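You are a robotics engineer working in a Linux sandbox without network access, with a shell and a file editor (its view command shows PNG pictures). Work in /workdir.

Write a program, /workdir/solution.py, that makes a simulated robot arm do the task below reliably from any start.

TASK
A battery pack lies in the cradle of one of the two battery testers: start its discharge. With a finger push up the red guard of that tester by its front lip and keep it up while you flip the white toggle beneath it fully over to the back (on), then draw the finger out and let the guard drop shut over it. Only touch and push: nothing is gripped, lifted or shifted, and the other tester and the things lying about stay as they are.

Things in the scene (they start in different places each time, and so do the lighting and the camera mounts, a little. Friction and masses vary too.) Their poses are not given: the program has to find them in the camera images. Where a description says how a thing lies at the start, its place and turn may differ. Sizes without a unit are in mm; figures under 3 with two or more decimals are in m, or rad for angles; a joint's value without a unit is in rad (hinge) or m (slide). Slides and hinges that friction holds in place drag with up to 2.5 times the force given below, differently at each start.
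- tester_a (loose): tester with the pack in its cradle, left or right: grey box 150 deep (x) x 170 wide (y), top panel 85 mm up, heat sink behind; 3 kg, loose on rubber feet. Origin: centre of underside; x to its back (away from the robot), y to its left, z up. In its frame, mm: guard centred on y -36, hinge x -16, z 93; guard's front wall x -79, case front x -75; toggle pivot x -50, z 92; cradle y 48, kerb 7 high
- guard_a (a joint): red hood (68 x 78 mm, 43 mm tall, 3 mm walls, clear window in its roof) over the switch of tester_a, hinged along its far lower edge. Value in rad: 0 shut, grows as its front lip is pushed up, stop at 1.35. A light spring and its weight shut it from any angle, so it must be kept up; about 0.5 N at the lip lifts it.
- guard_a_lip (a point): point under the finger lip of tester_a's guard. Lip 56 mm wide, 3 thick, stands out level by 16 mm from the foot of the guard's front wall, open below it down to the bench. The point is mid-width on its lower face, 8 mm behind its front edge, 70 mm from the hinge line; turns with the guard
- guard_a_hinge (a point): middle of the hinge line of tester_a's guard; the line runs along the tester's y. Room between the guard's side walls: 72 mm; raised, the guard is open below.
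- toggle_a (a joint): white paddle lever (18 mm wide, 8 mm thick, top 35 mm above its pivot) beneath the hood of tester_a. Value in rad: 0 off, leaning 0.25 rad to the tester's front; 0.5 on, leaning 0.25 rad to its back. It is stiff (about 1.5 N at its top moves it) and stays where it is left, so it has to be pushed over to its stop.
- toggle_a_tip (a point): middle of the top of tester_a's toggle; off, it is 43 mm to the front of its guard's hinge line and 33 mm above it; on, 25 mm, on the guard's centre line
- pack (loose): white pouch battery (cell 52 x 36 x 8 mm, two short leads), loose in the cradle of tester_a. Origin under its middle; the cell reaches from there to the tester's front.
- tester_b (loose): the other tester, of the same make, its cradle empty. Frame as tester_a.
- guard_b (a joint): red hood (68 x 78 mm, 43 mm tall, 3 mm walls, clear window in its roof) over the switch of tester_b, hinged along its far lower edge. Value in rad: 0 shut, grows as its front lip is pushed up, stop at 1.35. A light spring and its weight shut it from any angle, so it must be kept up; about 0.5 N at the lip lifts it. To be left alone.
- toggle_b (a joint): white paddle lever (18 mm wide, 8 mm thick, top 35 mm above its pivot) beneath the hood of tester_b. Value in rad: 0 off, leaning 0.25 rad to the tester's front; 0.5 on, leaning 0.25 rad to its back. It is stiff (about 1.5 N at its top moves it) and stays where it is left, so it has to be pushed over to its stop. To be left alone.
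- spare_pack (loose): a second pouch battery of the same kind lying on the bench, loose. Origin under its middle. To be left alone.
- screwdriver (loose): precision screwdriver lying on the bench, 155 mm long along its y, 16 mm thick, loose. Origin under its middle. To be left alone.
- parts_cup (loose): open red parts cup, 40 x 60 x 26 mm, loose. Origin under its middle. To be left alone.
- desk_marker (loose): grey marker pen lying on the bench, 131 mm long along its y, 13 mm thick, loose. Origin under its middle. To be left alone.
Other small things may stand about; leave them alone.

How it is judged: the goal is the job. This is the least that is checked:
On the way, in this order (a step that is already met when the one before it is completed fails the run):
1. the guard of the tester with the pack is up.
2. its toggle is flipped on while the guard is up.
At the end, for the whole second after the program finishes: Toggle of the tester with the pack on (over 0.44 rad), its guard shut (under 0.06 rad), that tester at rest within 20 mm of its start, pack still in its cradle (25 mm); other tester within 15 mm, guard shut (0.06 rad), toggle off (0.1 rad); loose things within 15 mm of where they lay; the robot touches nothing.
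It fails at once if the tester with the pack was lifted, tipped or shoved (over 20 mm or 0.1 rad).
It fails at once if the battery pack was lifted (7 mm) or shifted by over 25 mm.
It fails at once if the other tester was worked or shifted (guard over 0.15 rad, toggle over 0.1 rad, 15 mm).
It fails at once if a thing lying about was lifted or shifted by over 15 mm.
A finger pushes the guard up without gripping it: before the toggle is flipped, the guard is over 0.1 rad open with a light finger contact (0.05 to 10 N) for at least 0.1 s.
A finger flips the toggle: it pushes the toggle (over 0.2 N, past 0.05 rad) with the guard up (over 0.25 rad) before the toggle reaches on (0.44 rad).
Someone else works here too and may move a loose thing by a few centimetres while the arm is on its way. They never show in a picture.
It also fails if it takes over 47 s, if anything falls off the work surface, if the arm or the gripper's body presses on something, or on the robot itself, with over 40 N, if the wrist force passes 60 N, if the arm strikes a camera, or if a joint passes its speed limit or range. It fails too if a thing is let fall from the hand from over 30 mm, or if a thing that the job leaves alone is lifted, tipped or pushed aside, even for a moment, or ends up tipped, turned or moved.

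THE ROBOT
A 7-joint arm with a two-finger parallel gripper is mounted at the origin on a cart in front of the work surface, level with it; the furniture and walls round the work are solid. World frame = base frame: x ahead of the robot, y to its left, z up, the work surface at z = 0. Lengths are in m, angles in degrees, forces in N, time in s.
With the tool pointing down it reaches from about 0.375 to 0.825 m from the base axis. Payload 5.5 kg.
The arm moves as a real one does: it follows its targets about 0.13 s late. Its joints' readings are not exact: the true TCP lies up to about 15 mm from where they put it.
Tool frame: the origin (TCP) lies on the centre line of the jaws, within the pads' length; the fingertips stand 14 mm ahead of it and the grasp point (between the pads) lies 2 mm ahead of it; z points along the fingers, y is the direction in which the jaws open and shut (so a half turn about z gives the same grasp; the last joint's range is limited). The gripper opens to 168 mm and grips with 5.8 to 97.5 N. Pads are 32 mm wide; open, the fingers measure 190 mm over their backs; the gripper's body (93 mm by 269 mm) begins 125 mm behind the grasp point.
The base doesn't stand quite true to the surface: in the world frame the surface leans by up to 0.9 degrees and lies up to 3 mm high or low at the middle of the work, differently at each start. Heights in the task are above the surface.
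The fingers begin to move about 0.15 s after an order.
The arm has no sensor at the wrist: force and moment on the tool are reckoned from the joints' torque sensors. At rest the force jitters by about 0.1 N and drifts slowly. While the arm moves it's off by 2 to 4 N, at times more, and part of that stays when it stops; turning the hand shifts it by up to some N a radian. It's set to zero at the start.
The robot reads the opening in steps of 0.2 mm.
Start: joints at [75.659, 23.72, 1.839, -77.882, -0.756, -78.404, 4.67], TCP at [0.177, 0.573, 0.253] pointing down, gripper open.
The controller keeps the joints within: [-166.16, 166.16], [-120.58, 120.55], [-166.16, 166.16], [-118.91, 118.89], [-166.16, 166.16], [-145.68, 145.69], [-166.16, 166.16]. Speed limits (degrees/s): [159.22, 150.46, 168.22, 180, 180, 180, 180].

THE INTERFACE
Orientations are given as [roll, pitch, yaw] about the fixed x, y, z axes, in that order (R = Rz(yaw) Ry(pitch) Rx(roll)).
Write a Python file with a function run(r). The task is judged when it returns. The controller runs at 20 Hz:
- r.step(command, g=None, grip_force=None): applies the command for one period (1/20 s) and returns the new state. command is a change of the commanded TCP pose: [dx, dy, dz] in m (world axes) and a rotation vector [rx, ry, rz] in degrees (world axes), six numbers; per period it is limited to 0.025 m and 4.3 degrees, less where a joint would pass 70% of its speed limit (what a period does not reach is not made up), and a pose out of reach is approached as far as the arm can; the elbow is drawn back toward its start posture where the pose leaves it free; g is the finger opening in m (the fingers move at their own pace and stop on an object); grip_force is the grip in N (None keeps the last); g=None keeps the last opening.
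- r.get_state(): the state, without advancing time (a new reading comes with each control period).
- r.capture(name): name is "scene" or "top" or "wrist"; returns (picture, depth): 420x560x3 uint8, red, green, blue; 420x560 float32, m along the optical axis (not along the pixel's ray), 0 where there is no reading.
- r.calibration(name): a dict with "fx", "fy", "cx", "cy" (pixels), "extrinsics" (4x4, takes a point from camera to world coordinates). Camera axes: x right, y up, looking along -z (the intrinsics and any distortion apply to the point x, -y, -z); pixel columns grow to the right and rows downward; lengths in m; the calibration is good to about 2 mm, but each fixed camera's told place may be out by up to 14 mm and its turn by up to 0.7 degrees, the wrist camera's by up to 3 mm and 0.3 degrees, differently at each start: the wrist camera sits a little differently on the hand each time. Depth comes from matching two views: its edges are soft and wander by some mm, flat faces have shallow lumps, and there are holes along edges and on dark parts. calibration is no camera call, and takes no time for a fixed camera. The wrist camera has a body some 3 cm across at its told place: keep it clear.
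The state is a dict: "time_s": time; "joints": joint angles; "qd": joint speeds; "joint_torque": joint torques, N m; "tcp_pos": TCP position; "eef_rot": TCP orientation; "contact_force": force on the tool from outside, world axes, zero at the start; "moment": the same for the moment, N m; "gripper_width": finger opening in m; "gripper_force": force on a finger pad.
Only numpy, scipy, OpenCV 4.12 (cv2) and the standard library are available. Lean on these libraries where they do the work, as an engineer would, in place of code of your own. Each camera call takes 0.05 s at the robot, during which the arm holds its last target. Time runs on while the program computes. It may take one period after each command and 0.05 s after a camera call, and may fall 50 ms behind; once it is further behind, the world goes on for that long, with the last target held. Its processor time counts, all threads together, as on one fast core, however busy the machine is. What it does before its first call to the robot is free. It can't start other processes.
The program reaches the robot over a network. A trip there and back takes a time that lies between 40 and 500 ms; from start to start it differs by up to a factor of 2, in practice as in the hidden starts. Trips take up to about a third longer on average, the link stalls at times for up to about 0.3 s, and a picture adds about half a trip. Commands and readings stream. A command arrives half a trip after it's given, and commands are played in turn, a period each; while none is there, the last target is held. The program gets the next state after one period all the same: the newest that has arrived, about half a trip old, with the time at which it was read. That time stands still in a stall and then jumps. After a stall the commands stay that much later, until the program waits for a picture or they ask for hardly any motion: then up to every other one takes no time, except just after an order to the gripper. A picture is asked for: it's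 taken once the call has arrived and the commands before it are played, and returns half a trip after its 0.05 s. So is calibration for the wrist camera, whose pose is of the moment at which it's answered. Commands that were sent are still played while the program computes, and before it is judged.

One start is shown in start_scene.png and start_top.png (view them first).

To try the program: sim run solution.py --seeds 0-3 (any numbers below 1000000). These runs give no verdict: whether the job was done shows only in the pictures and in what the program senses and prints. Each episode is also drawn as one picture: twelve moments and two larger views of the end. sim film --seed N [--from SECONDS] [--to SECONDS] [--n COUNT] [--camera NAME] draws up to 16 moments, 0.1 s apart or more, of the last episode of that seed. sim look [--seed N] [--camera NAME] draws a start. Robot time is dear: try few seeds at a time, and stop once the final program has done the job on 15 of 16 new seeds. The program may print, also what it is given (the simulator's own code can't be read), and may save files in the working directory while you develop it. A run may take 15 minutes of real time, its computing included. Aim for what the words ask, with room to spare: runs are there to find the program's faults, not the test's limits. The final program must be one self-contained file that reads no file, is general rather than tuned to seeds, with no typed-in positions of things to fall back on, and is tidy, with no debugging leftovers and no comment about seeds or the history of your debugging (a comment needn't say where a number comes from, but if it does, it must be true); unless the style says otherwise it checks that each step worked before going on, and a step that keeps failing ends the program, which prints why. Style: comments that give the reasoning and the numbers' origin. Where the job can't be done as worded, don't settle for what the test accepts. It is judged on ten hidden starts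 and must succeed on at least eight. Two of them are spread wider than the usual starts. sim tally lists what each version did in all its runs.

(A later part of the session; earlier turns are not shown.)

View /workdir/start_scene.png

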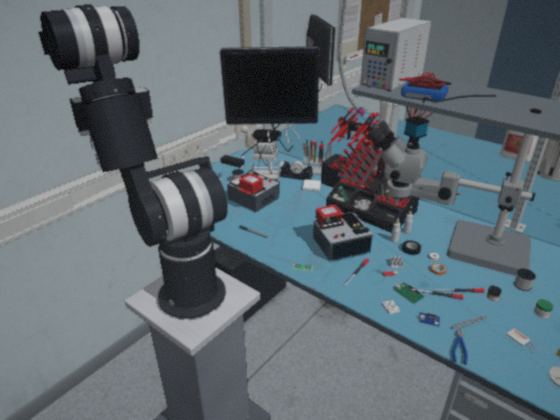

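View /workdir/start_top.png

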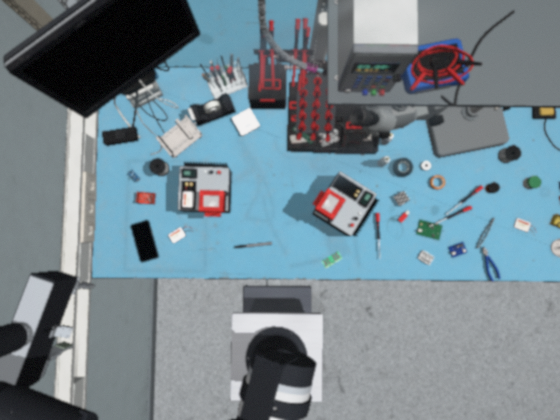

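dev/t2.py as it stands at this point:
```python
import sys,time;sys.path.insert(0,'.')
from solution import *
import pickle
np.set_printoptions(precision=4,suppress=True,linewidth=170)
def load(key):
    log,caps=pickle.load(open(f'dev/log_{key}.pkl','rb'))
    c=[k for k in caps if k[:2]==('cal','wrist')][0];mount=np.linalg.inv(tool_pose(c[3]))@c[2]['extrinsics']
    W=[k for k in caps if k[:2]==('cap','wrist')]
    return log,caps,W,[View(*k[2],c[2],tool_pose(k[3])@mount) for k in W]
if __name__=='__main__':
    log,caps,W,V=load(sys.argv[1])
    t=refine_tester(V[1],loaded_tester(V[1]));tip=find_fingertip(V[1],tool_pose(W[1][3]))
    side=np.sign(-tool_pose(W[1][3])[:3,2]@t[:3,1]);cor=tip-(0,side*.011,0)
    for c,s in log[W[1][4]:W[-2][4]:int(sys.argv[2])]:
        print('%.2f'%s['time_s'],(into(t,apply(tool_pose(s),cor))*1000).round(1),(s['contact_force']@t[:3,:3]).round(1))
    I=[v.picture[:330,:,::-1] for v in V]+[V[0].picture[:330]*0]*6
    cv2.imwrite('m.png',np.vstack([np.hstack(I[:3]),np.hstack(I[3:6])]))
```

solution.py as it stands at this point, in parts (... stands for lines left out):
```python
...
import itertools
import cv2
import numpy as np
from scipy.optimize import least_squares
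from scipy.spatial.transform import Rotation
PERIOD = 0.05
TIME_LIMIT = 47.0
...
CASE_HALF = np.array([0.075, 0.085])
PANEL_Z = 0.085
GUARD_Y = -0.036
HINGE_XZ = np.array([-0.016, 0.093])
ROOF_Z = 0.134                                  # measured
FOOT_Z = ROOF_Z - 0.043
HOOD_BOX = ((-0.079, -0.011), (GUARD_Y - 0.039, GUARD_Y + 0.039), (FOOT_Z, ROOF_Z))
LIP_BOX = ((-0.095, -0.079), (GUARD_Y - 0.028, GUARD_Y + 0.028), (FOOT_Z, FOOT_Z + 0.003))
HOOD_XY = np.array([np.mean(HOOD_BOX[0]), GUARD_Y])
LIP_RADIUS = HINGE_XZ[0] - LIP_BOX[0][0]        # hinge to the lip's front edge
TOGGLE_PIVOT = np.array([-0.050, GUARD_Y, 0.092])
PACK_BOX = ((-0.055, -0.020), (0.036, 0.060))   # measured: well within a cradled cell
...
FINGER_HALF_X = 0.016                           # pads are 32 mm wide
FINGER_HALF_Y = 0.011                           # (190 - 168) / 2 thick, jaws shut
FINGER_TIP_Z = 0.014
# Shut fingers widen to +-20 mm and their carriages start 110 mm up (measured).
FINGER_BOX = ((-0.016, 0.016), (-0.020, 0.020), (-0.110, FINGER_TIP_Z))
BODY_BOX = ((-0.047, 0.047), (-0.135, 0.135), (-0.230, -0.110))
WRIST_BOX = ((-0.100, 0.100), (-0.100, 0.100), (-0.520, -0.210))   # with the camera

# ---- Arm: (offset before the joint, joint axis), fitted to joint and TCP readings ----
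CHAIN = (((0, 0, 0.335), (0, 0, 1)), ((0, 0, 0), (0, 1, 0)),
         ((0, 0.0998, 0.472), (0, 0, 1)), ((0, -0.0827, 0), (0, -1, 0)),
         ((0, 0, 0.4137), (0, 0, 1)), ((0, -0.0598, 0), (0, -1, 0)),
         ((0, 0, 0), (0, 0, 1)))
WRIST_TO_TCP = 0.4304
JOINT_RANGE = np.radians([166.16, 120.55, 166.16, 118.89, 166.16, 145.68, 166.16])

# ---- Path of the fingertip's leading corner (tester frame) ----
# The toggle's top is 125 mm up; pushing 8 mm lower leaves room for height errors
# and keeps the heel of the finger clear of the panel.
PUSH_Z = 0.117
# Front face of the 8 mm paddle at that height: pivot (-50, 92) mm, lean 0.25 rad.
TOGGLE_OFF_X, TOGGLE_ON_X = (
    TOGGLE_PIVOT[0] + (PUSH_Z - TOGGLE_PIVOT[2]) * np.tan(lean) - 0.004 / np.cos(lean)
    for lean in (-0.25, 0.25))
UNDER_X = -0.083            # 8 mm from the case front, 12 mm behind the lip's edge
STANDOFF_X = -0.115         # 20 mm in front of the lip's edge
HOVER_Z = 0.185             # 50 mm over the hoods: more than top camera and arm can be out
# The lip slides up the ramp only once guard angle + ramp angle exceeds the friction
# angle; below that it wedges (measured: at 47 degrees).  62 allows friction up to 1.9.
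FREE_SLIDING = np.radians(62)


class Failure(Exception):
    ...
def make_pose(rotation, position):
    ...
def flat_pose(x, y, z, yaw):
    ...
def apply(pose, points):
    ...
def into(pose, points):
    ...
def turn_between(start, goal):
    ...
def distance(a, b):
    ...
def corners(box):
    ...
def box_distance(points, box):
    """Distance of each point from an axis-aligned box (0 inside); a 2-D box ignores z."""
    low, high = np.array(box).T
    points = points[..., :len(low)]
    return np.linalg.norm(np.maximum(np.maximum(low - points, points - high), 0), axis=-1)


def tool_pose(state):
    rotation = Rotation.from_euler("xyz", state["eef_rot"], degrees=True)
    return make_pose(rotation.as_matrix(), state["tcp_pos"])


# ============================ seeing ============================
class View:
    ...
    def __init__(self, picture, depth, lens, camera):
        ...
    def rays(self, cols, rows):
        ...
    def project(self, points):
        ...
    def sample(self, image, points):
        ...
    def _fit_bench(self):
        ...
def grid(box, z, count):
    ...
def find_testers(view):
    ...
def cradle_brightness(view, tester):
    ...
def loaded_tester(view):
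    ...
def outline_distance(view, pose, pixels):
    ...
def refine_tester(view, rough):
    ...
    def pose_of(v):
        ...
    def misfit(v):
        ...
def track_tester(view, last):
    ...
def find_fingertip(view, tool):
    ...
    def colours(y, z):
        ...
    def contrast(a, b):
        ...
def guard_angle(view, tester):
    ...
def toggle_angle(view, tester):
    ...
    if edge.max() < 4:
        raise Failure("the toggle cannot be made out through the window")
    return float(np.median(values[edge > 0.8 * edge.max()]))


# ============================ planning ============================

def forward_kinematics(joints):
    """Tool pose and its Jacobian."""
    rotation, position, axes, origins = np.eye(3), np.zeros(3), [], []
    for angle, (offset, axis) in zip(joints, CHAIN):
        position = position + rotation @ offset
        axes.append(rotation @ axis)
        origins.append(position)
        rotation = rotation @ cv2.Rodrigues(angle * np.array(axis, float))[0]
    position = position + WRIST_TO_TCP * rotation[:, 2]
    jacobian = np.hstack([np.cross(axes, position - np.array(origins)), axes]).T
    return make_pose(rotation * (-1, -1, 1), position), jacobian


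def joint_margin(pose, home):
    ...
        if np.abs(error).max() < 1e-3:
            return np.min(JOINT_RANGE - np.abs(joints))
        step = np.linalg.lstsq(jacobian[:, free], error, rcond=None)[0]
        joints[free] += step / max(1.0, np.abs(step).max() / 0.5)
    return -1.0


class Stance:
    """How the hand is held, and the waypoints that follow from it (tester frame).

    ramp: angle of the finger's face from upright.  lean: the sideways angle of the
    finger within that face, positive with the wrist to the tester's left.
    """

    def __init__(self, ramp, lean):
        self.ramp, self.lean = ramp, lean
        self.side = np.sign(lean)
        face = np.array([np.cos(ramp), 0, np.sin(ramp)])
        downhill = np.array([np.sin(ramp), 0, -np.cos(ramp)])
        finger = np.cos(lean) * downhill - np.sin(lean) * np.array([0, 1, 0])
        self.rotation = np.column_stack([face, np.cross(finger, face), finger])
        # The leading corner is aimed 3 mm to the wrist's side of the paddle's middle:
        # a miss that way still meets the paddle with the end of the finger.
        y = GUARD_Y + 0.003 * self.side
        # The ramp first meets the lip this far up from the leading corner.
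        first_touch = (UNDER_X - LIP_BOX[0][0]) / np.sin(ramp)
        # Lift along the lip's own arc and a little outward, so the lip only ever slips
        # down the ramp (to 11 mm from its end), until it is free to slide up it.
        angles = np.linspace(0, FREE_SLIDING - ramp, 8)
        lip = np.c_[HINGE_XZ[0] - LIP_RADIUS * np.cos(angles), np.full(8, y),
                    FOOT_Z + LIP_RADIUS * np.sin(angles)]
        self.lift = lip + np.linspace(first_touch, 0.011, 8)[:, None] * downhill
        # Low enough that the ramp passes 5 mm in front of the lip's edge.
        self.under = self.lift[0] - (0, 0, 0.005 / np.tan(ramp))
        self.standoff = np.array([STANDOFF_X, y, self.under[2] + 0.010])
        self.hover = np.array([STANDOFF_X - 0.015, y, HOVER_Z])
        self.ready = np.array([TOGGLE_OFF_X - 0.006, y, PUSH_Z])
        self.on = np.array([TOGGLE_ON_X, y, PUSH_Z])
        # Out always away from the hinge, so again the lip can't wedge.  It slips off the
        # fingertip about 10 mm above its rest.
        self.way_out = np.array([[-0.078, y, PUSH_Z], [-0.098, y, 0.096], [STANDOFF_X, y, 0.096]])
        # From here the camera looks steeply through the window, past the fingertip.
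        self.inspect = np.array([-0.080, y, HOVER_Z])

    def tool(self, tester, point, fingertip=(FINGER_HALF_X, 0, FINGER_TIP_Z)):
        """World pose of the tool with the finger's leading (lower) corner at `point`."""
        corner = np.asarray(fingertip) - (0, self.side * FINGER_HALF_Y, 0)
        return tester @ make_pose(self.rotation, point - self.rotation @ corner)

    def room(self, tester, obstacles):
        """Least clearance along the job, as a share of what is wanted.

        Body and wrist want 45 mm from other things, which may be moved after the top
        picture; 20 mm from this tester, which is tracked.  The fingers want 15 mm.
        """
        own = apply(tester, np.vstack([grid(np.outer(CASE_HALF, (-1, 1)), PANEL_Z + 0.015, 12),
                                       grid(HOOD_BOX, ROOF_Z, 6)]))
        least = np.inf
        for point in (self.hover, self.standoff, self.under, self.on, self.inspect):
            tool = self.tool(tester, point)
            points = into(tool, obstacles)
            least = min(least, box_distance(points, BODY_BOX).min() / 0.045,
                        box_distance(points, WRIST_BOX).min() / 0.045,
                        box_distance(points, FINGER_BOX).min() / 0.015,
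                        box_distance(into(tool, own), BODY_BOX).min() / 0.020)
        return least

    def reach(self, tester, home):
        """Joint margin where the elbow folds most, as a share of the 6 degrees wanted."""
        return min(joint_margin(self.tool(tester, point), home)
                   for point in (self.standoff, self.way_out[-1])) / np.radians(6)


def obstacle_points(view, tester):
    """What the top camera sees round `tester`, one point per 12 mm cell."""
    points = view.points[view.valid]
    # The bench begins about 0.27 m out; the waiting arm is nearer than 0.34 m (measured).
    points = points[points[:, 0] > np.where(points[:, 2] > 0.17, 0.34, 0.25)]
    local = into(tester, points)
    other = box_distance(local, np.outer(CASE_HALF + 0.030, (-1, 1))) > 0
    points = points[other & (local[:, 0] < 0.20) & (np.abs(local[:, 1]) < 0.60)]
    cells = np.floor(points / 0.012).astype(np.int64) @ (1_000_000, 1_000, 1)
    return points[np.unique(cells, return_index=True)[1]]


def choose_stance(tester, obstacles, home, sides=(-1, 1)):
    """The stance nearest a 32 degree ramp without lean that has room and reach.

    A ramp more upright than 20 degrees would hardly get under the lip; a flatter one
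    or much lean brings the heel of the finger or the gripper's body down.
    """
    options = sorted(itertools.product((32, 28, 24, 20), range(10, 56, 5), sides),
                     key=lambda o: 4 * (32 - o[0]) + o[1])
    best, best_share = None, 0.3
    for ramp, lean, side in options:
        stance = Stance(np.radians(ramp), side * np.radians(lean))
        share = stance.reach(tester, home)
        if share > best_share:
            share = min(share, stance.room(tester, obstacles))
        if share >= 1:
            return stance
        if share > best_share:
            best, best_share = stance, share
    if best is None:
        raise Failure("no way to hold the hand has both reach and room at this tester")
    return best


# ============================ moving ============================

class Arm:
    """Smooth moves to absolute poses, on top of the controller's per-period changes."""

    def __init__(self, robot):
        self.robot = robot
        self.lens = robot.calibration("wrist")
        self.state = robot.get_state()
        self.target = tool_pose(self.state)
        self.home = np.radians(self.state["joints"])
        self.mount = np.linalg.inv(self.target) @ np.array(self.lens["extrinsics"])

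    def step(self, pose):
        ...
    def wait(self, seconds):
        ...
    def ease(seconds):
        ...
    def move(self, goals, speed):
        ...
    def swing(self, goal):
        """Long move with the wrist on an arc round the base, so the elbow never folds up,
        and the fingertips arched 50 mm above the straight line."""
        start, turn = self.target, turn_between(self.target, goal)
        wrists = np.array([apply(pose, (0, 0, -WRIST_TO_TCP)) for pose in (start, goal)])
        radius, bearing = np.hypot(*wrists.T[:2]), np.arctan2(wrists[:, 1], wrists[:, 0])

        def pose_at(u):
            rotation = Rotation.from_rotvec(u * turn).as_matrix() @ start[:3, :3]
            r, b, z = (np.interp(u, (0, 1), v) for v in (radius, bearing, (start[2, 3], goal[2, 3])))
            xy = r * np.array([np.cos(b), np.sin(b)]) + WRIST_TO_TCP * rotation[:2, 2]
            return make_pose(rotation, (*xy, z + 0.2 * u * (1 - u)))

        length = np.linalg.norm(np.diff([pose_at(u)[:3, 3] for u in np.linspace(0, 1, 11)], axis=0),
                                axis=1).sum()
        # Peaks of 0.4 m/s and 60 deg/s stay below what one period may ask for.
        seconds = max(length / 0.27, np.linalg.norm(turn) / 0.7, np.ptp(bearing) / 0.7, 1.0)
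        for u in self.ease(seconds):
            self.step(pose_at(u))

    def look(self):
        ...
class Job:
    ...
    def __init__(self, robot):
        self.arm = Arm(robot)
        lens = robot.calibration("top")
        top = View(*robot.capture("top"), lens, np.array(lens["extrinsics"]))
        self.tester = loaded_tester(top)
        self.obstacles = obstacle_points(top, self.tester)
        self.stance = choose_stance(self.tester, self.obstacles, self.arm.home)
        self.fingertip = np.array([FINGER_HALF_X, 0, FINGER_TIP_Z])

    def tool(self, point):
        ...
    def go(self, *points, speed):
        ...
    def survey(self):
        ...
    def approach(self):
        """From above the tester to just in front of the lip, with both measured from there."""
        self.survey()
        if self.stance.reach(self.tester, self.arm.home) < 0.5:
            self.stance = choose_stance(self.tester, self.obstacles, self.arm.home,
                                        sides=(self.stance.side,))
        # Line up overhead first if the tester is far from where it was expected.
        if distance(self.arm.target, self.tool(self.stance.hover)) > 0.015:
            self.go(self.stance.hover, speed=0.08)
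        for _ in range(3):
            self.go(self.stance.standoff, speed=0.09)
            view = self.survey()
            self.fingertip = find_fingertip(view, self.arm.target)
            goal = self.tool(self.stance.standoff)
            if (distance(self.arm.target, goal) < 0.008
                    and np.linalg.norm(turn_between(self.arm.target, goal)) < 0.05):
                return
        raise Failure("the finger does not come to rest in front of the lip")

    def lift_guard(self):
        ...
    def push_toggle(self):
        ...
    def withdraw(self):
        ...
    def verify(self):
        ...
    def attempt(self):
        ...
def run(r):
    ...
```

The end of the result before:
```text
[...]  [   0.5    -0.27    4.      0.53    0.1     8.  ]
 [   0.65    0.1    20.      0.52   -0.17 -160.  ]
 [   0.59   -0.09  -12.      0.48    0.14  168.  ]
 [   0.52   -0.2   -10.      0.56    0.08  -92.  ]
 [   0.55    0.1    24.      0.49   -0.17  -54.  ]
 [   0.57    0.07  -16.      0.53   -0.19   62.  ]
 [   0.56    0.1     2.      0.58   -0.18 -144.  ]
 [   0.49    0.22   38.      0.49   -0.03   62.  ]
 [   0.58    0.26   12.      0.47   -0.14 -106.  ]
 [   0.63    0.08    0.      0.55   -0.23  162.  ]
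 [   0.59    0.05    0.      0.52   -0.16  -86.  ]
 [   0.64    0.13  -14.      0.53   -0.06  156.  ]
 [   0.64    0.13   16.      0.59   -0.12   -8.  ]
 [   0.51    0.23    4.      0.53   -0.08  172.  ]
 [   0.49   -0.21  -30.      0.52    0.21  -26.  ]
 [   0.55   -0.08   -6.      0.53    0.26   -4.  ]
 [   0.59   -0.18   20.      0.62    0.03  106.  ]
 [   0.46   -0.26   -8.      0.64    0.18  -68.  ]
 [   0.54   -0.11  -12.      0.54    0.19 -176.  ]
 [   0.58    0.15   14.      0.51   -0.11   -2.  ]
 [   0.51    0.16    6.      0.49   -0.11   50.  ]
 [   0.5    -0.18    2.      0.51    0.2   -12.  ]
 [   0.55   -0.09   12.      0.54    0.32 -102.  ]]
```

```bash
cd /workdir; cat > dev/t6.py <<'E'
from t2 import *
log,caps,W,V=load('92179961')
home=np.radians(caps[0][3]['joints'])
lens=[k for k in caps if k[:2]==('cal','top')][0][2];top=View(*[k for k in caps if k[:2]==('cap','top')][0][2],lens,lens['extrinsics'])
P=top.local[top.valid].copy()
for t in find_testers(top):
    m=box_distance(into(t,top.points[top.valid]),np.outer(CASE_HALF+.04,(-1,1)))==0;P[m,2]=0
def scene(L):
    A=flat_pose(L[0],L[1],0,np.radians(L[2]));B=flat_pose(L[3],L[4],0,np.radians(L[5]))
    class F: pass
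    F.points=np.vstack([P,apply(B,grid(((-.075,.095),(-.085,.085)),.092,18)),apply(B,grid(HOOD_BOX,.134,9))]);F.valid=np.ones(len(F.points),bool)
    return A,obstacle_points(F,A)
if __name__=='__main__':
  for i,L in enumerate(np.load('dev/layouts.npy')):
    t,ob=scene(L);t0=time.process_time()
    try:
        s=choose_stance(t,ob,home);o='%2d/%+3d r%.1f c%.1f'%(round(np.degrees(s.ramp)),round(np.degrees(s.lean)),min(9,s.reach(t,home)),s.room(t,ob))
    except Failure: o='none'
    print(i,L.round(2),o,'%.1fs'%(time.process_time()-t0))
E
OPENBLAS_NUM_THREADS=1 python3 dev/t6.py
```

```text
0 [  0.59   0.06 -16.     0.56  -0.18 144.  ] 28/+40 r1.1 c0.8 0.4s
1 [ 0.59 -0.17 26.    0.48  0.2  -8.  ] 32/-10 r2.9 c2.4 0.0s
2 [ 0.56  0.21 12.    0.58 -0.06 40.  ] none 0.3s
3 [   0.5    -0.15   -6.      0.62    0.16 -106.  ] 20/-35 r1.0 c1.0 0.2s
4 [  0.58   0.08  -6.     0.54  -0.21 158.  ] 24/+45 r0.7 c0.6 0.3s
5 [ 0.49 -0.22  2.    0.56  0.08 48.  ] 32/-25 r1.4 c1.8 0.0s
6 [  0.68   0.16  10.     0.56  -0.09 -24.  ] 20/+40 r0.9 c0.5 1.0s
7 [ 0.53 -0.03  2.    0.5   0.2  16.  ] 20/-40 r1.0 c0.8 0.2s
8 [ 0.55  0.23 30.    0.5  -0.06 80.  ] none 0.4s
9 [  0.53  -0.18   8.     0.64   0.13 -70.  ] 32/-20 r1.1 c1.9 0.0s
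10 [  0.69   0.21 -10.     0.54  -0.21  56.  ] 32/+25 r1.7 c1.7 0.1s
11 [  0.52   0.05 -14.     0.43  -0.21 -76.  ] 24/+45 r0.4 c0.4 0.3s
12 [  0.48  -0.16 -14.     0.62   0.07 134.  ] 28/-45 r0.6 c0.6 0.2s
13 [ 0.53 -0.24  8.    0.64  0.06 60.  ] 32/-15 r1.6 c2.2 0.0s
14 [ 0.54 -0.1   4.    0.55  0.12 34.  ] 32/-35 r1.4 c1.0 0.0s
15 [   0.54    0.13  -28.      0.53   -0.28 -180.  ] 32/+30 r1.8 c1.4 0.1s
16 [   0.52   -0.11   20.      0.63    0.16 -166.  ] 32/-20 r1.3 c2.0 0.1s
17 [  0.65   0.13 -16.     0.52  -0.15   2.  ] 32/+30 r1.4 c1.4 0.1s
18 [ 0.54 -0.19  0.    0.66  0.11 46.  ] 32/-30 r1.8 c1.4 0.1s
19 [ 0.56 -0.06 14.    0.64  0.18 68.  ] 32/-30 r1.8 c1.4 0.0s
20 [  0.5   -0.14  -6.     0.62   0.2  110.  ] 28/-40 r1.0 c0.9 0.3s
21 [  0.6    0.13 -32.     0.5   -0.08 -86.  ] 32/+20 r1.5 c1.9 0.1s
22 [  0.46  -0.2   -4.     0.64   0.16 -22.  ] 32/-35 r1.4 c1.2 0.0s
23 [  0.66   0.15  -4.     0.53  -0.19 -14.  ] 28/+35 r1.1 c1.2 0.2s
24 [   0.53   -0.26    8.      0.54    0.17 -118.  ] 32/-10 r1.1 c2.5 0.0s
25 [  0.63   0.13  -8.     0.54  -0.23 144.  ] 24/+35 r1.3 c1.1 0.3s
26 [  0.64   0.18   0.     0.53  -0.13 -22.  ] 24/+35 r0.9 c1.1 0.6s
27 [  0.54  -0.21 -36.     0.6    0.09   4.  ] none 0.3s
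28 [  0.57   0.11 -18.     0.61  -0.14 -92.  ] 28/+35 r1.2 c1.1 0.1s
29 [  0.55   0.25  -8.     0.46  -0.18 -98.  ] 32/+30 r1.2 c1.4 0.0s
30 [   0.5     0.24    4.      0.57   -0.2  -158.  ] 24/+40 r0.7 c0.9 0.3s
31 [  0.53  -0.23 -12.     0.5    0.1   40.  ] 32/-35 r1.2 c1.2 0.0s
32 [  0.57  -0.16   8.     0.6    0.16 178.  ] 32/-20 r1.2 c2.0 0.0s
33 [ 0.57 -0.14 12.    0.63  0.2  14.  ] 32/-20 r1.6 c1.9 0.0s
34 [  0.53   0.13   4.     0.53  -0.26 108.  ] none 0.2s
35 [  0.5   -0.13   8.     0.49   0.18 132.  ] 32/-30 r1.2 c1.5 0.1s
36 [ 0.57  0.22  6.    0.52 -0.2  80.  ] 20/+40 r0.8 c0.5 0.4s
37 [ 0.5  -0.27  4.    0.53  0.1   8.  ] 32/-15 r1.3 c2.3 0.0s
38 [   0.65    0.1    20.      0.52   -0.17 -160.  ] none 0.7s
39 [  0.59  -0.09 -12.     0.48   0.14 168.  ] 20/-40 r1.0 c0.8 0.4s
40 [  0.52  -0.2  -10.     0.56   0.08 -92.  ] 28/-35 r1.2 c1.2 0.1s
41 [  0.55   0.1   24.     0.49  -0.17 -54.  ] none 0.4s
42 [  0.57   0.07 -16.     0.53  -0.19  62.  ] 28/+40 r1.0 c0.9 0.5s
43 [   0.56    0.1     2.      0.58   -0.18 -144.  ] none 0.3s
44 [ 0.49  0.22 38.    0.49 -0.03 62.  ] none 0.4s
45 [   0.58    0.26   12.      0.47   -0.14 -106.  ] 20/+40 r0.9 c0.4 0.5s
46 [  0.63   0.08   0.     0.55  -0.23 162.  ] 28/+50 r0.7 c0.4 0.5s
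47 [  0.59   0.05   0.     0.52  -0.16 -86.  ] none 0.4s
48 [  0.64   0.13 -14.     0.53  -0.06 156.  ] 32/+35 r1.9 c1.1 0.1s
49 [ 0.64  0.13 16.    0.59 -0.12 -8.  ] none 0.6s
50 [  0.51   0.23   4.     0.53  -0.08 172.  ] 20/+40 r0.8 c0.5 0.3s
51 [  0.49  -0.21 -30.     0.52   0.21 -26.  ] 20/-50 r0.5 c0.4 0.2s
52 [ 0.55 -0.08 -6.    0.53  0.26 -4.  ] 20/-40 r1.1 c0.8 0.2s
53 [  0.59  -0.18  20.     0.62   0.03 106.  ] 32/-10 r2.1 c2.4 0.0s
54 [  0.46  -0.26  -8.     0.64   0.18 -68.  ] 32/-30 r1.4 c1.7 0.0s
55 [   0.54   -0.11  -12.      0.54    0.19 -176.  ] 24/-45 r0.7 c0.5 0.2s
56 [ 0.58  0.15 14.    0.51 -0.11 -2.  ] none 0.5s
57 [ 0.51  0.16  6.    0.49 -0.11 50.  ] none 0.1s
58 [  0.5   -0.18   2.     0.51   0.2  -12.  ] 32/-30 r1.4 c1.4 0.0s
59 [   0.55   -0.09   12.      0.54    0.32 -102.  ] 32/-25 r1.0 c1.7 0.0s
```

```bash
cd /workdir; cat > dev/probe2_tail.py <<'E'

def run(r):
    arm=Arm(r)
    for side in (1,-1):
        st=Stance(np.radians(24),side*np.radians(25))
        t=flat_pose(0.68,0.0,0,0)
        p=np.array([-0.1,0,0.24])
        arm.swing(st.tool(t,p)); arm.wait(0.5)
        for k in range(110):
            q=p-(0.002*min(k+1,80),0,0)
            arm.step(st.tool(t,q))
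            if k%8==7:
                s=arm.state;T=tool_pose(s);w=apply(T,(0,0,-WRIST_TO_TCP))-(0,0,.335)
                print(side,k,((T[:3,3]-arm.target[:3,3])*1000).round(1),np.degrees(turn_between(arm.target,T)).round(1),s['joints'].round(1),np.linalg.norm(w).round(3),s['contact_force'].round(1))
        arm.target=tool_pose(arm.state)
        arm.move([st.tool(t,p)],0.1)
E
cat solution.py dev/probe2_tail.py dev/foot.py > dev/probe2.py; sim run dev/probe2.py --seeds 1; python3 - <<'E'
import pickle
log,caps=pickle.load(open('/workdir/dev/log_92179961.pkl','rb'))
for c,s in log[::25]: print(s['time_s'],s['joints'].round(1))
E
```

```text
seed 1: ran (20.68 s)
  peaks (forces smoothed over 0.04 s; joint_speed as a share of its limit): {'wrist_N': 2.13, 'joint_speed': 0.57}
  printed:
    1 7 [11.  -0.4 -0.6] [ 0.  -0.1 -0. ] [  56.8   18.   -33.2 -108.5  -30.4  -50.6   49.6] 0.51 [-5.5  3.  -1.7]
    1 15 [10.7  0.9  0.4] [ 0.  -0.1  0.1] [  59.2   16.3  -33.8 -110.4  -31.4  -51.4   51.4] 0.498 [-6.2  3.3 -1.7]
    1 23 [10.1  0.4  0.5] [-0.  -0.1  0. ] [  61.7   14.5  -34.5 -112.3  -32.4  -52.3   53.4] 0.486 [-5.8  1.4 -0.4]
    1 31 [10.1  0.3  0.5] [-0.  -0.1  0. ] [  64.3   12.7  -35.2 -114.2  -33.3  -53.3   55.4] 0.474 [-6.1  2.3  0.8]
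    1 39 [9.8 0.2 0.6] [-0.  -0.1  0. ] [  67.3   10.9  -36.1 -115.9  -34.2  -54.5   57.5] 0.462 [-6.   3.3  0.3]
    1 47 [10.8  0.3  0.6] [ 0.  -0.1  0. ] [  71.1    9.5  -37.9 -117.3  -34.6  -55.7   59.3] 0.451 [-6.8  2.7  0.1]
    1 55 [11.2  0.1  1.6] [-0.  -0.2  0.1] [  78.8    9.1  -43.3 -118.3  -34.   -56.6   60.9] 0.44 [-6.2  2.8 -0.6]
    1 63 [ 9.7 -0.8  1.4] [ 0.1 -0.1 -0.1] [  90.7   11.1  -53.3 -118.7  -30.6  -56.7   61.1] 0.429 [-4.8  2.  -0.2]
    1 71 [ 8.9 -1.3  0.8] [-0.   0.1 -0.1] [ 102.4   16.7  -65.1 -118.8  -23.4  -54.8   57.6] 0.419 [-5.5  2.7 -0.8]
    1 79 [ 8.5 -1.5  0.8] [-0.1  0.2 -0.1] [ 108.5   25.6  -74.4 -118.8  -12.   -51.6   49. ] 0.409 [-6.7  2.  -0.6]
    1 87 [-0.5 -1.1  1.5] [-0.2 -0.  -0.1] [ 110.    31.3  -78.6 -118.8   -4.4  -50.1   42.5] 0.403 [-5.9  2.4 -0.3]
    1 95 [-0.   0.5  0.6] [ 0.  -0.   0.1] [ 110.    31.3  -78.6 -118.8   -4.2  -49.9   42.3] 0.403 [-5.4  1.8  0.9]
    1 103 [0.1 0.1 0.6] [ 0.  -0.1 -0. ] [ 109.9   31.3  -78.6 -118.8   -4.2  -49.9   42.3] 0.403 [-5.8  1.8  0.9]
    -1 7 [ 9.1  1.  -0.1] [0.  0.  0.1] [  -5.6   12.1  -16.9 -101.6   41.4  -61.4  -46.1] 0.509 [-4.8 -0.5 -2.1]
    -1 15 [9.9 0.3 0.1] [-0. -0. -0.] [  -7.1   10.   -15.6 -103.8   40.6  -61.1  -46.2] 0.497 [-4.8 -0.3 -2.8]
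    -1 23 [9.6 0.3 0. ] [-0. -0.  0.] [  -8.1    8.   -15.  -105.9   40.   -61.   -46.6] 0.485 [-4.2 -0.7 -2.3]
    -1 31 [11.3  0.2 -0. ] [-0.1 -0.1  0. ] [  -8.6    6.4  -14.9 -107.6   39.6  -61.   -47. ] 0.474 [-5.1  0.5 -3.8]
    -1 39 [11.5  0.5  0.1] [-0.1 -0.2  0. ] [  -8.9    4.7  -15.2 -109.5   39.2  -61.   -47.4] 0.462 [-4.9 -0.2 -2.7]
    -1 47 [10.2 -0.1  0. ] [-0.1 -0.1 -0. ] [  -8.9    3.   -16.  -111.1   38.7  -61.4  -47.9] 0.451 [-5.   0.1 -3.5]
    -1 55 [10.7 -1.   0. ] [-0.1 -0.1 -0.1] [  -8.9    1.4  -16.7 -112.6   38.3  -61.7  -48.2] 0.44 [-6.1  0.5 -2.6]
    -1 63 [10.   0.1  0. ] [-0.1 -0.1 -0. ] [  -8.5   -0.3  -17.6 -114.2   37.7  -62.   -48.5] 0.429 [-4.4 -0.8 -3.3]
    -1 71 [10.7  0.2  0.1] [-0.  -0.1  0. ] [  -8.    -1.9  -18.7 -115.5   37.1  -62.4  -48.7] 0.419 [-5.9  0.1 -3.2]
    -1 79 [10.6  0.2  0. ] [-0.1 -0.1  0. ] [  -7.    -3.5  -20.3 -116.8   36.3  -62.7  -48.8] 0.409 [-5.  -1.  -3.2]
    -1 87 [0.1 0.4 0.4] [-0.1 -0.1  0.1] [  -5.6   -4.6  -22.  -117.5   35.8  -62.9  -48.8] 0.403 [-5.4 -0.6 -2.9]
    -1 95 [0.  0.3 0.3] [-0.1 -0.1  0. ] [  -5.6   -4.6  -22.  -117.5   35.8  -62.9  -48.7] 0.403 [-5.6 -0.9 -2.6]
    -1 103 [0.  0.4 0.3] [-0.1 -0.1  0. ] [  -5.6   -4.6  -22.  -117.5   35.8  -62.9  -48.7] 0.403 [-5.3 -0.7 -2.5]
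    log 92189324
seed 1 drawn, picture: /workdir/pics/film_3_1.png
1 run
0.6167 [ 75.7  23.7   1.8 -77.9  -0.8 -78.4   4.7]
1.8667 [ 74.7  23.1 -10.3 -80.5 -12.  -81.4  27.9]
3.1083 [ 71.5  31.5 -28.5 -99.1 -22.4 -74.2  77. ]
4.8083 [  67.7   34.3  -25.2 -104.5  -24.6  -68.7   85.8]
6.5 [  66.    42.   -22.9 -109.4  -26.4  -56.4   90.7]
7.75 [  62.1   44.   -22.6 -107.4  -27.9  -54.7   89. ]
9.0 [  61.3   39.   -22.7 -105.6  -28.6  -60.2   85.6]
10.5833 [  59.6   38.3  -21.5 -105.2  -29.7  -61.    85.4]
11.85 [  58.3   38.1  -20.5 -105.   -30.5  -61.1   85.6]
13.1 [  57.3   38.   -19.7 -104.8  -31.2  -61.3   85.6]
14.3417 [  56.3   37.9  -19.1 -104.5  -31.8  -61.4   85.6]
15.6 [  55.3   37.9  -18.5 -104.2  -32.3  -61.5   85.5]
17.2083 [  54.7   37.9  -18.  -104.   -32.6  -61.6   85.5]
18.375 [  58.5   37.6  -17.6 -107.9  -32.   -60.4   90. ]
19.7 [  60.4   39.9  -17.  -110.6  -31.7  -57.3   94.1]
21.3167 [  62.9   32.3  -17.6 -109.8  -30.3  -65.6   90.7]
```

```bash
cd /workdir; cp solution.py dev/withchain.py; cat > dev/t7.py <<'E'
from withchain import *
home=np.radians([75.659, 23.72, 1.839, -77.882, -0.756, -78.404, 4.67])
def ik(pose,q3):
    w=apply(pose,(0,0,-WRIST_TO_TCP));q=home.copy();q[2]=np.radians(q3);q[0]=np.arctan2(w[1],w[0])-q[2]*.8;free=[0,1,3,4,5,6]
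    for _ in range(60):
        T,J=forward_kinematics(q);e=np.r_[pose[:3,3]-T[:3,3],turn_between(T,pose)]
        if abs(e).max()<1e-4: return np.degrees(q),np.linalg.norm(w-(0,0,.335))
        s=np.linalg.lstsq(J[:,free],e,rcond=None)[0];q[free]+=s/max(1,abs(s).max()/.3)
for side in (1,-1):
 for lean in (10,25,40,50):
  for yaw in (-30,0,30):
    o=[]
    for q3 in (-20,-45,-70):
        st=Stance(np.radians(26),side*np.radians(lean));R=[]
        for x in np.arange(.75,.25,-.01):
            r=ik(st.tool(flat_pose(x,0,0,np.radians(yaw)),st.standoff),q3)
            if r is None or r[0][3]<-118.3: break
            R=r
        o.append('%.3f q7 %4d q2 %3d'%(R[1],R[0][6],R[0][1]) if len(R) else '-')
    print(side,lean,yaw,o)
E
cd dev; OPENBLAS_NUM_THREADS=1 python3 t7.py
```

```text
1 10 -30 ['0.465 q7   87 q2  28', '0.414 q7   67 q2  38', '0.357 q7   27 q2  59']
1 10 0 ['-', '0.379 q7  -15 q2  34', '0.341 q7  -54 q2  51']
1 10 30 ['0.397 q7  -88 q2  21', '0.353 q7 -106 q2  28', '0.336 q7 -119 q2  49']
1 25 -30 ['0.461 q7   96 q2  32', '0.417 q7   79 q2  44', '0.364 q7   47 q2  68']
1 25 0 ['-', '0.428 q7   45 q2  45', '0.356 q7  -16 q2  65']
1 25 30 ['-', '0.354 q7 -106 q2  33', '0.335 q7 -112 q2  54']
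1 40 -30 ['0.450 q7  102 q2  39', '0.397 q7   85 q2  52', '0.380 q7   56 q2  81']
1 40 0 ['0.477 q7   89 q2  39', '0.435 q7   67 q2  54', '0.357 q7   14 q2  81']
1 40 30 ['-', '0.392 q7  -47 q2  50', '0.343 q7 -104 q2  66']
1 50 -30 ['0.436 q7  105 q2  45', '0.432 q7   82 q2  62', '0.432 q7   53 q2  89']
1 50 0 ['0.478 q7   94 q2  46', '0.426 q7   71 q2  62', '0.362 q7   25 q2  92']
1 50 30 ['-', '-', '0.342 q7  -87 q2  77']
-1 10 -30 ['-', '0.375 q7    5 q2  33', '0.338 q7  -25 q2  50']
-1 10 0 ['0.392 q7  -59 q2  21', '0.356 q7  -75 q2  29', '0.338 q7  -87 q2  49']
-1 10 30 ['0.398 q7 -104 q2  22', '0.364 q7 -119 q2  30', '0.420 q7 -123 q2  58']
-1 25 -30 ['0.377 q7  -50 q2  23', '0.348 q7  -59 q2  32', '0.339 q7  -59 q2  54']
-1 25 0 ['0.383 q7  -85 q2  24', '0.352 q7  -97 q2  34', '0.375 q7 -102 q2  60']
-1 25 30 ['0.402 q7 -117 q2  27', '0.371 q7 -139 q2  38', '0.434 q7  -12 q2 -74']
-1 40 -30 ['-', '0.356 q7  -81 q2  43', '0.337 q7  -77 q2  66']
-1 40 0 ['0.386 q7 -103 q2  33', '0.356 q7 -121 q2  47', '0.443 q7   19 q2 -87']
-1 40 30 ['0.451 q7 -124 q2  38', '0.451 q7 -141 q2  54', '0.451 q7 -162 q2  79']
-1 50 -30 ['0.383 q7  -91 q2  39', '0.349 q7  -93 q2  52', '0.357 q7  -84 q2  76']
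-1 50 0 ['0.395 q7 -116 q2  42', '0.373 q7 -145 q2  59', '0.439 q7    5 q2 -94']
-1 50 30 ['0.504 q7 -123 q2  48', '0.504 q7 -141 q2  64', '0.504 q7 -161 q2  87']
```

```bash
cd /workdir; python3 - <<'E'
s=open('solution.py').read()
def rep(a,b):
    global s
    assert s.count(a)==1,a
    s=s.replace(a,b)
def between(a,b,new):
    global s
    i=s.index(a);j=s.index(b,i) if b else len(s)
    s=s[:i]+new+s[j:]
between("# ---- Arm: (offset","# ---- Path of",'''# ---- Arm (from a kinematic model fitted to joint and TCP readings) ----
SHOULDER = np.array([0, 0, 0.335])
WRIST_TO_TCP = 0.430
# Joint 4's range keeps the wrist away from the shoulder.  Nearer than the first figure
# the controller has to swing the elbow aside; the second is as far as I let that go.
# The links' side offsets make them differ with the wrist to the left (1) or right (-1).
WRIST_DISTANCE = {1: (0.470, 0.410), -1: (0.410, 0.375)}

''')
between("def forward_kinematics","class Stance","")
between("    def room(","def obstacle_points",'''    def room(self, tester, obstacles):
        """Least clearance along the job, as a share of what is wanted.

        Body and wrist want 45 mm from other things, which may be moved after the top
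        picture; 20 mm from this tester, which is tracked.  The fingers want 20 mm.
        """
        own = apply(tester, np.vstack([grid(np.outer(CASE_HALF, (-1, 1)), PANEL_Z + 0.015, 12),
                                       grid(HOOD_BOX, ROOF_Z, 6)]))
        least = np.inf
        for point in (self.standoff, self.under, self.on, self.inspect):
            tool = self.tool(tester, point)
            points = into(tool, obstacles)
            least = min(least, box_distance(points, BODY_BOX).min() / 0.045,
                        box_distance(points, WRIST_BOX).min() / 0.045,
                        box_distance(points, FINGER_BOX).min() / 0.020,
                        box_distance(into(tool, own), BODY_BOX).min() / 0.020)
        return least

    def reach(self, tester):
        """1 or more where the arm reaches with ease, down to 0 at the nearest it may come."""
        easy, nearest = WRIST_DISTANCE[self.side]
        span = min(np.linalg.norm(wrist_centre(self.tool(tester, point)) - SHOULDER)
                   for point in (self.standoff, self.hover))
        return (span - nearest) / (easy - nearest)


''')
between("def choose_stance","# ============================ moving",'''def choose_stance(tester, obstacles, sides=(-1, 1)):
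    """The best compromise of a flat ramp, little lean, easy reach and room.

    A ramp more upright than 20 degrees would hardly get under the lip; one flatter than
    32 degrees, or much lean, brings the finger's heel or the gripper's body down.
    Costs are in degrees of lean; running short of room weighs most.
    """
    options = []
    for ramp, lean, side in itertools.product((32, 28, 24, 20), range(10, 51, 5), sides):
        stance = Stance(np.radians(ramp), side * np.radians(lean))
        reach = stance.reach(tester)
        if reach > 0:
            options.append((lean + 2.5 * (32 - ramp) + 40 * max(0, 1 - reach), stance))
    best, best_cost = None, np.inf
    for cost, stance in sorted(options, key=lambda option: option[0]):
        if cost >= best_cost:
            break
        room = stance.room(tester, obstacles)
        cost += 100 * max(0, 1 - room)
        if room > 0.25 and cost < best_cost:
            best, best_cost = stance, cost
    if best is None:
        raise Failure("no way to hold the hand has both reach and room at this tester")
    return best


''')
rep('''def tool_pose(state):''','''def wrist_centre(tool):
    return apply(tool, (0, 0, -WRIST_TO_TCP))


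def tool_pose(state):''')
rep("np.array([apply(pose, (0, 0, -WRIST_TO_TCP)) for pose in (start, goal)])","np.array([wrist_centre(start), wrist_centre(goal)])")
rep('''        self.home = np.radians(self.state["joints"])
''','')
rep("choose_stance(self.tester, self.obstacles, self.arm.home)","choose_stance(self.tester, self.obstacles)")
rep('''        if self.stance.reach(self.tester, self.arm.home) < 0.5:
            self.stance = choose_stance(self.tester, self.obstacles, self.arm.home,
                                        sides=(self.stance.side,))
''','''        if self.stance.reach(self.tester) < 0:
            self.stance = choose_stance(self.tester, self.obstacles, sides=(self.stance.side,))
''')
open('solution.py','w').write(s)
E
sed -i 's/choose_stance(t,ob,home)/choose_stance(t,ob)/; s/s.reach(t,home)/s.reach(t)/' dev/t6.py; OPENBLAS_NUM_THREADS=1 python3 dev/t6.py
```

```text
0 [  0.59   0.06 -16.     0.56  -0.18 144.  ] 32/+35 r1.4 c1.1 0.0s
1 [ 0.59 -0.17 26.    0.48  0.2  -8.  ] 32/-10 r4.5 c2.3 0.0s
2 [ 0.56  0.21 12.    0.58 -0.06 40.  ] 24/+35 r0.5 c1.1 0.2s
3 [   0.5    -0.15   -6.      0.62    0.16 -106.  ] 32/-35 r1.5 c1.1 0.0s
4 [  0.58   0.08  -6.     0.54  -0.21 158.  ] 32/+40 r0.9 c0.9 0.0s
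5 [ 0.49 -0.22  2.    0.56  0.08 48.  ] 32/-15 r1.0 c2.2 0.0s
6 [  0.68   0.16  10.     0.56  -0.09 -24.  ] 28/+35 r1.0 c1.2 0.2s
7 [ 0.53 -0.03  2.    0.5   0.2  16.  ] 32/-40 r1.4 c0.9 0.0s
8 [ 0.55  0.23 30.    0.5  -0.06 80.  ] 20/-10 r0.2 c0.6 0.2s
9 [  0.53  -0.18   8.     0.64   0.13 -70.  ] 32/-15 r1.5 c1.8 0.0s
10 [  0.69   0.21 -10.     0.54  -0.21  56.  ] 32/+10 r0.9 c2.1 0.0s
11 [  0.52   0.05 -14.     0.43  -0.21 -76.  ] 32/+35 r0.3 c1.1 0.1s
12 [  0.48  -0.16 -14.     0.62   0.07 134.  ] 32/-40 r0.8 c0.9 0.0s
13 [ 0.53 -0.24  8.    0.64  0.06 60.  ] 32/-10 r2.1 c2.0 0.0s
14 [ 0.54 -0.1   4.    0.55  0.12 34.  ] 32/-25 r1.0 c1.6 0.0s
15 [   0.54    0.13  -28.      0.53   -0.28 -180.  ] 32/+20 r1.2 c1.6 0.0s
16 [   0.52   -0.11   20.      0.63    0.16 -166.  ] 32/-15 r1.9 c2.2 0.0s
17 [  0.65   0.13 -16.     0.52  -0.15   2.  ] 32/+20 r1.2 c2.0 0.0s
18 [ 0.54 -0.19  0.    0.66  0.11 46.  ] 32/-20 r1.4 c1.9 0.0s
19 [ 0.56 -0.06 14.    0.64  0.18 68.  ] 32/-20 r1.4 c1.9 0.0s
20 [  0.5   -0.14  -6.     0.62   0.2  110.  ] 32/-35 r1.2 c1.1 0.0s
21 [  0.6    0.13 -32.     0.5   -0.08 -86.  ] 32/+10 r1.1 c2.1 0.0s
22 [  0.46  -0.2   -4.     0.64   0.16 -22.  ] 32/-25 r1.1 c1.8 0.0s
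23 [  0.66   0.15  -4.     0.53  -0.19 -14.  ] 32/+25 r0.9 c1.7 0.0s
24 [   0.53   -0.26    8.      0.54    0.17 -118.  ] 32/-10 r2.6 c1.9 0.0s
25 [  0.63   0.13  -8.     0.54  -0.23 144.  ] 32/+30 r1.2 c1.5 0.0s
26 [  0.64   0.18   0.     0.53  -0.13 -22.  ] 32/+30 r1.0 c1.4 0.0s
27 [  0.54  -0.21 -36.     0.6    0.09   4.  ] 20/+25 r0.2 c0.3 0.2s
28 [  0.57   0.11 -18.     0.61  -0.14 -92.  ] 32/+30 r1.4 c1.4 0.0s
29 [  0.55   0.25  -8.     0.46  -0.18 -98.  ] 32/+20 r1.0 c1.8 0.0s
30 [   0.5     0.24    4.      0.57   -0.2  -158.  ] 32/+35 r0.9 c1.2 0.0s
31 [  0.53  -0.23 -12.     0.5    0.1   40.  ] 32/-30 r1.7 c1.5 0.0s
32 [  0.57  -0.16   8.     0.6    0.16 178.  ] 32/-15 r1.7 c2.3 0.0s
33 [ 0.57 -0.14 12.    0.63  0.2  14.  ] 32/-10 r1.1 c2.3 0.0s
34 [  0.53   0.13   4.     0.53  -0.26 108.  ] 28/+40 r0.2 c0.9 0.2s
35 [  0.5   -0.13   8.     0.49   0.18 132.  ] 32/-25 r1.8 c1.7 0.0s
36 [ 0.57  0.22  6.    0.52 -0.2  80.  ] 32/+35 r0.7 c1.0 0.1s
37 [ 0.5  -0.27  4.    0.53  0.1   8.  ] 32/-10 r1.7 c2.0 0.0s
38 [   0.65    0.1    20.      0.52   -0.17 -160.  ] 20/+40 r0.0 c0.5 0.3s
39 [  0.59  -0.09 -12.     0.48   0.14 168.  ] 24/-35 r1.1 c1.2 0.1s
40 [  0.52  -0.2  -10.     0.56   0.08 -92.  ] 32/-30 r1.3 c1.5 0.0s
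41 [  0.55   0.1   24.     0.49  -0.17 -54.  ] none 0.3s
42 [  0.57   0.07 -16.     0.53  -0.19  62.  ] 32/+35 r1.3 c1.2 0.0s
43 [   0.56    0.1     2.      0.58   -0.18 -144.  ] 24/+35 r0.1 c1.0 0.2s
44 [ 0.49  0.22 38.    0.49 -0.03 62.  ] none 0.2s
45 [   0.58    0.26   12.      0.47   -0.14 -106.  ] 24/+30 r0.8 c1.1 0.1s
46 [  0.63   0.08   0.     0.55  -0.23 162.  ] 32/+40 r0.7 c0.9 0.1s
47 [  0.59   0.05   0.     0.52  -0.16 -86.  ] 24/+35 r0.0 c1.1 0.3s
48 [  0.64   0.13 -14.     0.53  -0.06 156.  ] 32/+20 r1.0 c1.9 0.0s
49 [ 0.64  0.13 16.    0.59 -0.12 -8.  ] 20/+30 r0.1 c1.1 0.5s
50 [  0.51   0.23   4.     0.53  -0.08 172.  ] 32/+35 r0.8 c1.1 0.0s
51 [  0.49  -0.21 -30.     0.52   0.21 -26.  ] 20/-40 r0.3 c1.0 0.1s
52 [ 0.55 -0.08 -6.    0.53  0.26 -4.  ] 32/-40 r1.3 c0.9 0.0s
53 [  0.59  -0.18  20.     0.62   0.03 106.  ] 32/-10 r3.7 c2.3 0.0s
54 [  0.46  -0.26  -8.     0.64   0.18 -68.  ] 32/-20 r1.0 c1.9 0.0s
55 [   0.54   -0.11  -12.      0.54    0.19 -176.  ] 20/-35 r1.0 c1.0 0.1s
56 [ 0.58  0.15 14.    0.51 -0.11 -2.  ] 24/+40 r0.1 c0.8 0.2s
57 [ 0.51  0.16  6.    0.49 -0.11 50.  ] 28/+40 r0.1 c0.9 0.1s
58 [  0.5   -0.18   2.     0.51   0.2  -12.  ] 32/-20 r1.0 c2.0 0.0s
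59 [   0.55   -0.09   12.      0.54    0.32 -102.  ] 32/-20 r1.5 c1.9 0.1s
```

```bash
cd /workdir; python3 - <<'E'
s=open('solution.py').read()
def rep(a,b):
    global s
    assert s.count(a)==1,a
    s=s.replace(a,b)
rep('''        # The ramp first meets the lip this far up from the leading corner.
        first_touch = (UNDER_X - LIP_BOX[0][0]) / np.sin(ramp)
''','''        # The ramp first meets the lip 23 mm up from the leading corner.  That puts the
        # corner 5 to 12 mm behind the lip's edge and at least 8 mm from the case front.
        first_touch = 0.023
''')
rep('''ramp passes 5 mm in front of the lip's edge.
        self.under = self.lift[0] - (0, 0, 0.005 / np.tan(ramp))
        self.standoff = np.array([STANDOFF_X, y, self.under[2] + 0.010])''','''ramp passes 3.5 mm in front of the lip's edge.
        self.under = self.lift[0] - (0, 0, 0.0035 / np.tan(ramp))
        self.standoff = np.array([STANDOFF_X, y, 0.070])''')
rep('''UNDER_X = -0.083            # 8 mm from the case front, 12 mm behind the lip's edge
STANDOFF_X = -0.115         # 20 mm in front of the lip's edge''','''STANDOFF_X = -0.110         # 15 mm in front of the lip's edge''')
rep("(32, 28, 24, 20), range(10, 51, 5)","range(32, 11, -4), range(10, 51, 5)")
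rep("more upright than 20 degrees","more upright than 12 degrees")
rep("lean + 2.5 * (32 - ramp) + 40 * max(0, 1 - reach)","lean + (32 - ramp) * (1 + (32 - ramp) / 10) + 50 * max(0, 1 - reach)")
rep('''        if self.stance.reach(self.tester) < 0:
            self.stance = choose_stance(self.tester, self.obstacles, sides=(self.stance.side,))
''','''        if self.stance.reach(self.tester) < 0:
            self.stance = choose_stance(self.tester, self.obstacles)
            self.arm.swing(self.tool(self.stance.hover))
            self.survey()
''')
rep("def choose_stance(tester, obstacles, sides=(-1, 1)):","def choose_stance(tester, obstacles):")
rep("range(10, 51, 5), sides)","range(10, 51, 5), (-1, 1))")
open('solution.py','w').write(s)
E
OPENBLAS_NUM_THREADS=1 python3 dev/t6.py | grep -v "32/.*r[1-9]"
cat > dev/t8.py <<'E'
from t6 import *
rng=np.random.default_rng(0);n=0;bad=0;tight=0
while n<200:
    sg=rng.choice([-1,1])
    def pl(left): return (rng.uniform(.48,.69),rng.uniform(.03,.28)) if left else (rng.uniform(.44,.61),rng.uniform(-.29,-.02))
    L=np.array([*pl(sg>0),rng.uniform(-42,42),*pl(sg<0),rng.uniform(-180,180)])
    if np.hypot(*(L[:2]-L[3:5]))<.23: continue
    n+=1;t,ob=scene(L)
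    try:
        s=choose_stance(t,ob);tight+=s.room(t,ob)<.5
    except Failure: bad+=1;print(L.round(2))
print(n,bad,tight)
E
OPENBLAS_NUM_THREADS=1 python3 dev/t8.py
```

```text
2 [ 0.56  0.21 12.    0.58 -0.06 40.  ] 24/+40 r1.0 c1.0 0.1s
6 [  0.68   0.16  10.     0.56  -0.09 -24.  ] 28/+35 r1.1 c1.3 0.2s
7 [ 0.53 -0.03  2.    0.5   0.2  16.  ] 28/-35 r0.9 c1.3 0.0s
8 [ 0.55  0.23 30.    0.5  -0.06 80.  ] 16/-10 r1.3 c1.0 0.1s
11 [  0.52   0.05 -14.     0.43  -0.21 -76.  ] 28/+40 r1.0 c0.9 0.1s
12 [  0.48  -0.16 -14.     0.62   0.07 134.  ] 28/-40 r1.2 c1.0 0.0s
27 [  0.54  -0.21 -36.     0.6    0.09   4.  ] 12/+15 r0.5 c1.0 0.3s
30 [   0.5     0.24    4.      0.57   -0.2  -158.  ] 32/+35 r0.9 c1.2 0.0s
34 [  0.53   0.13   4.     0.53  -0.26 108.  ] 20/+40 r0.7 c1.1 0.1s
36 [ 0.57  0.22  6.    0.52 -0.2  80.  ] 28/+35 r1.0 c1.1 0.0s
38 [   0.65    0.1    20.      0.52   -0.17 -160.  ] 12/+10 r0.9 c1.0 0.3s
39 [  0.59  -0.09 -12.     0.48   0.14 168.  ] 28/-40 r1.4 c1.0 0.0s
41 [  0.55   0.1   24.     0.49  -0.17 -54.  ] none 0.3s
43 [   0.56    0.1     2.      0.58   -0.18 -144.  ] 20/+40 r0.9 c1.0 0.2s
44 [ 0.49  0.22 38.    0.49 -0.03 62.  ] 12/-10 r1.3 c0.4 0.3s
45 [   0.58    0.26   12.      0.47   -0.14 -106.  ] 28/+35 r1.0 c1.0 0.0s
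46 [  0.63   0.08   0.     0.55  -0.23 162.  ] 28/+40 r1.0 c1.0 0.1s
47 [  0.59   0.05   0.     0.52  -0.16 -86.  ] 20/+40 r0.8 c1.0 0.2s
49 [ 0.64  0.13 16.    0.59 -0.12 -8.  ] 12/+10 r0.8 c1.5 0.4s
50 [  0.51   0.23   4.     0.53  -0.08 172.  ] 28/+35 r1.0 c1.3 0.0s
51 [  0.49  -0.21 -30.     0.52   0.21 -26.  ] 20/-45 r1.1 c1.1 0.1s
52 [ 0.55 -0.08 -6.    0.53  0.26 -4.  ] 28/-35 r0.9 c1.3 0.0s
55 [   0.54   -0.11  -12.      0.54    0.19 -176.  ] 28/-40 r0.9 c0.9 0.0s
56 [ 0.58  0.15 14.    0.51 -0.11 -2.  ] 12/-10 r1.4 c0.8 0.3s
57 [ 0.51  0.16  6.    0.49 -0.11 50.  ] 20/+40 r0.7 c1.0 0.1s
[  0.58   0.14  31.71   0.45  -0.1  104.1 ]
[   0.64    0.14   40.55    0.51   -0.06 -174.77]
[   0.63    0.08   35.84    0.5    -0.13 -142.85]
[   0.64    0.11   34.83    0.47   -0.05 -124.74]
200 4 1
```

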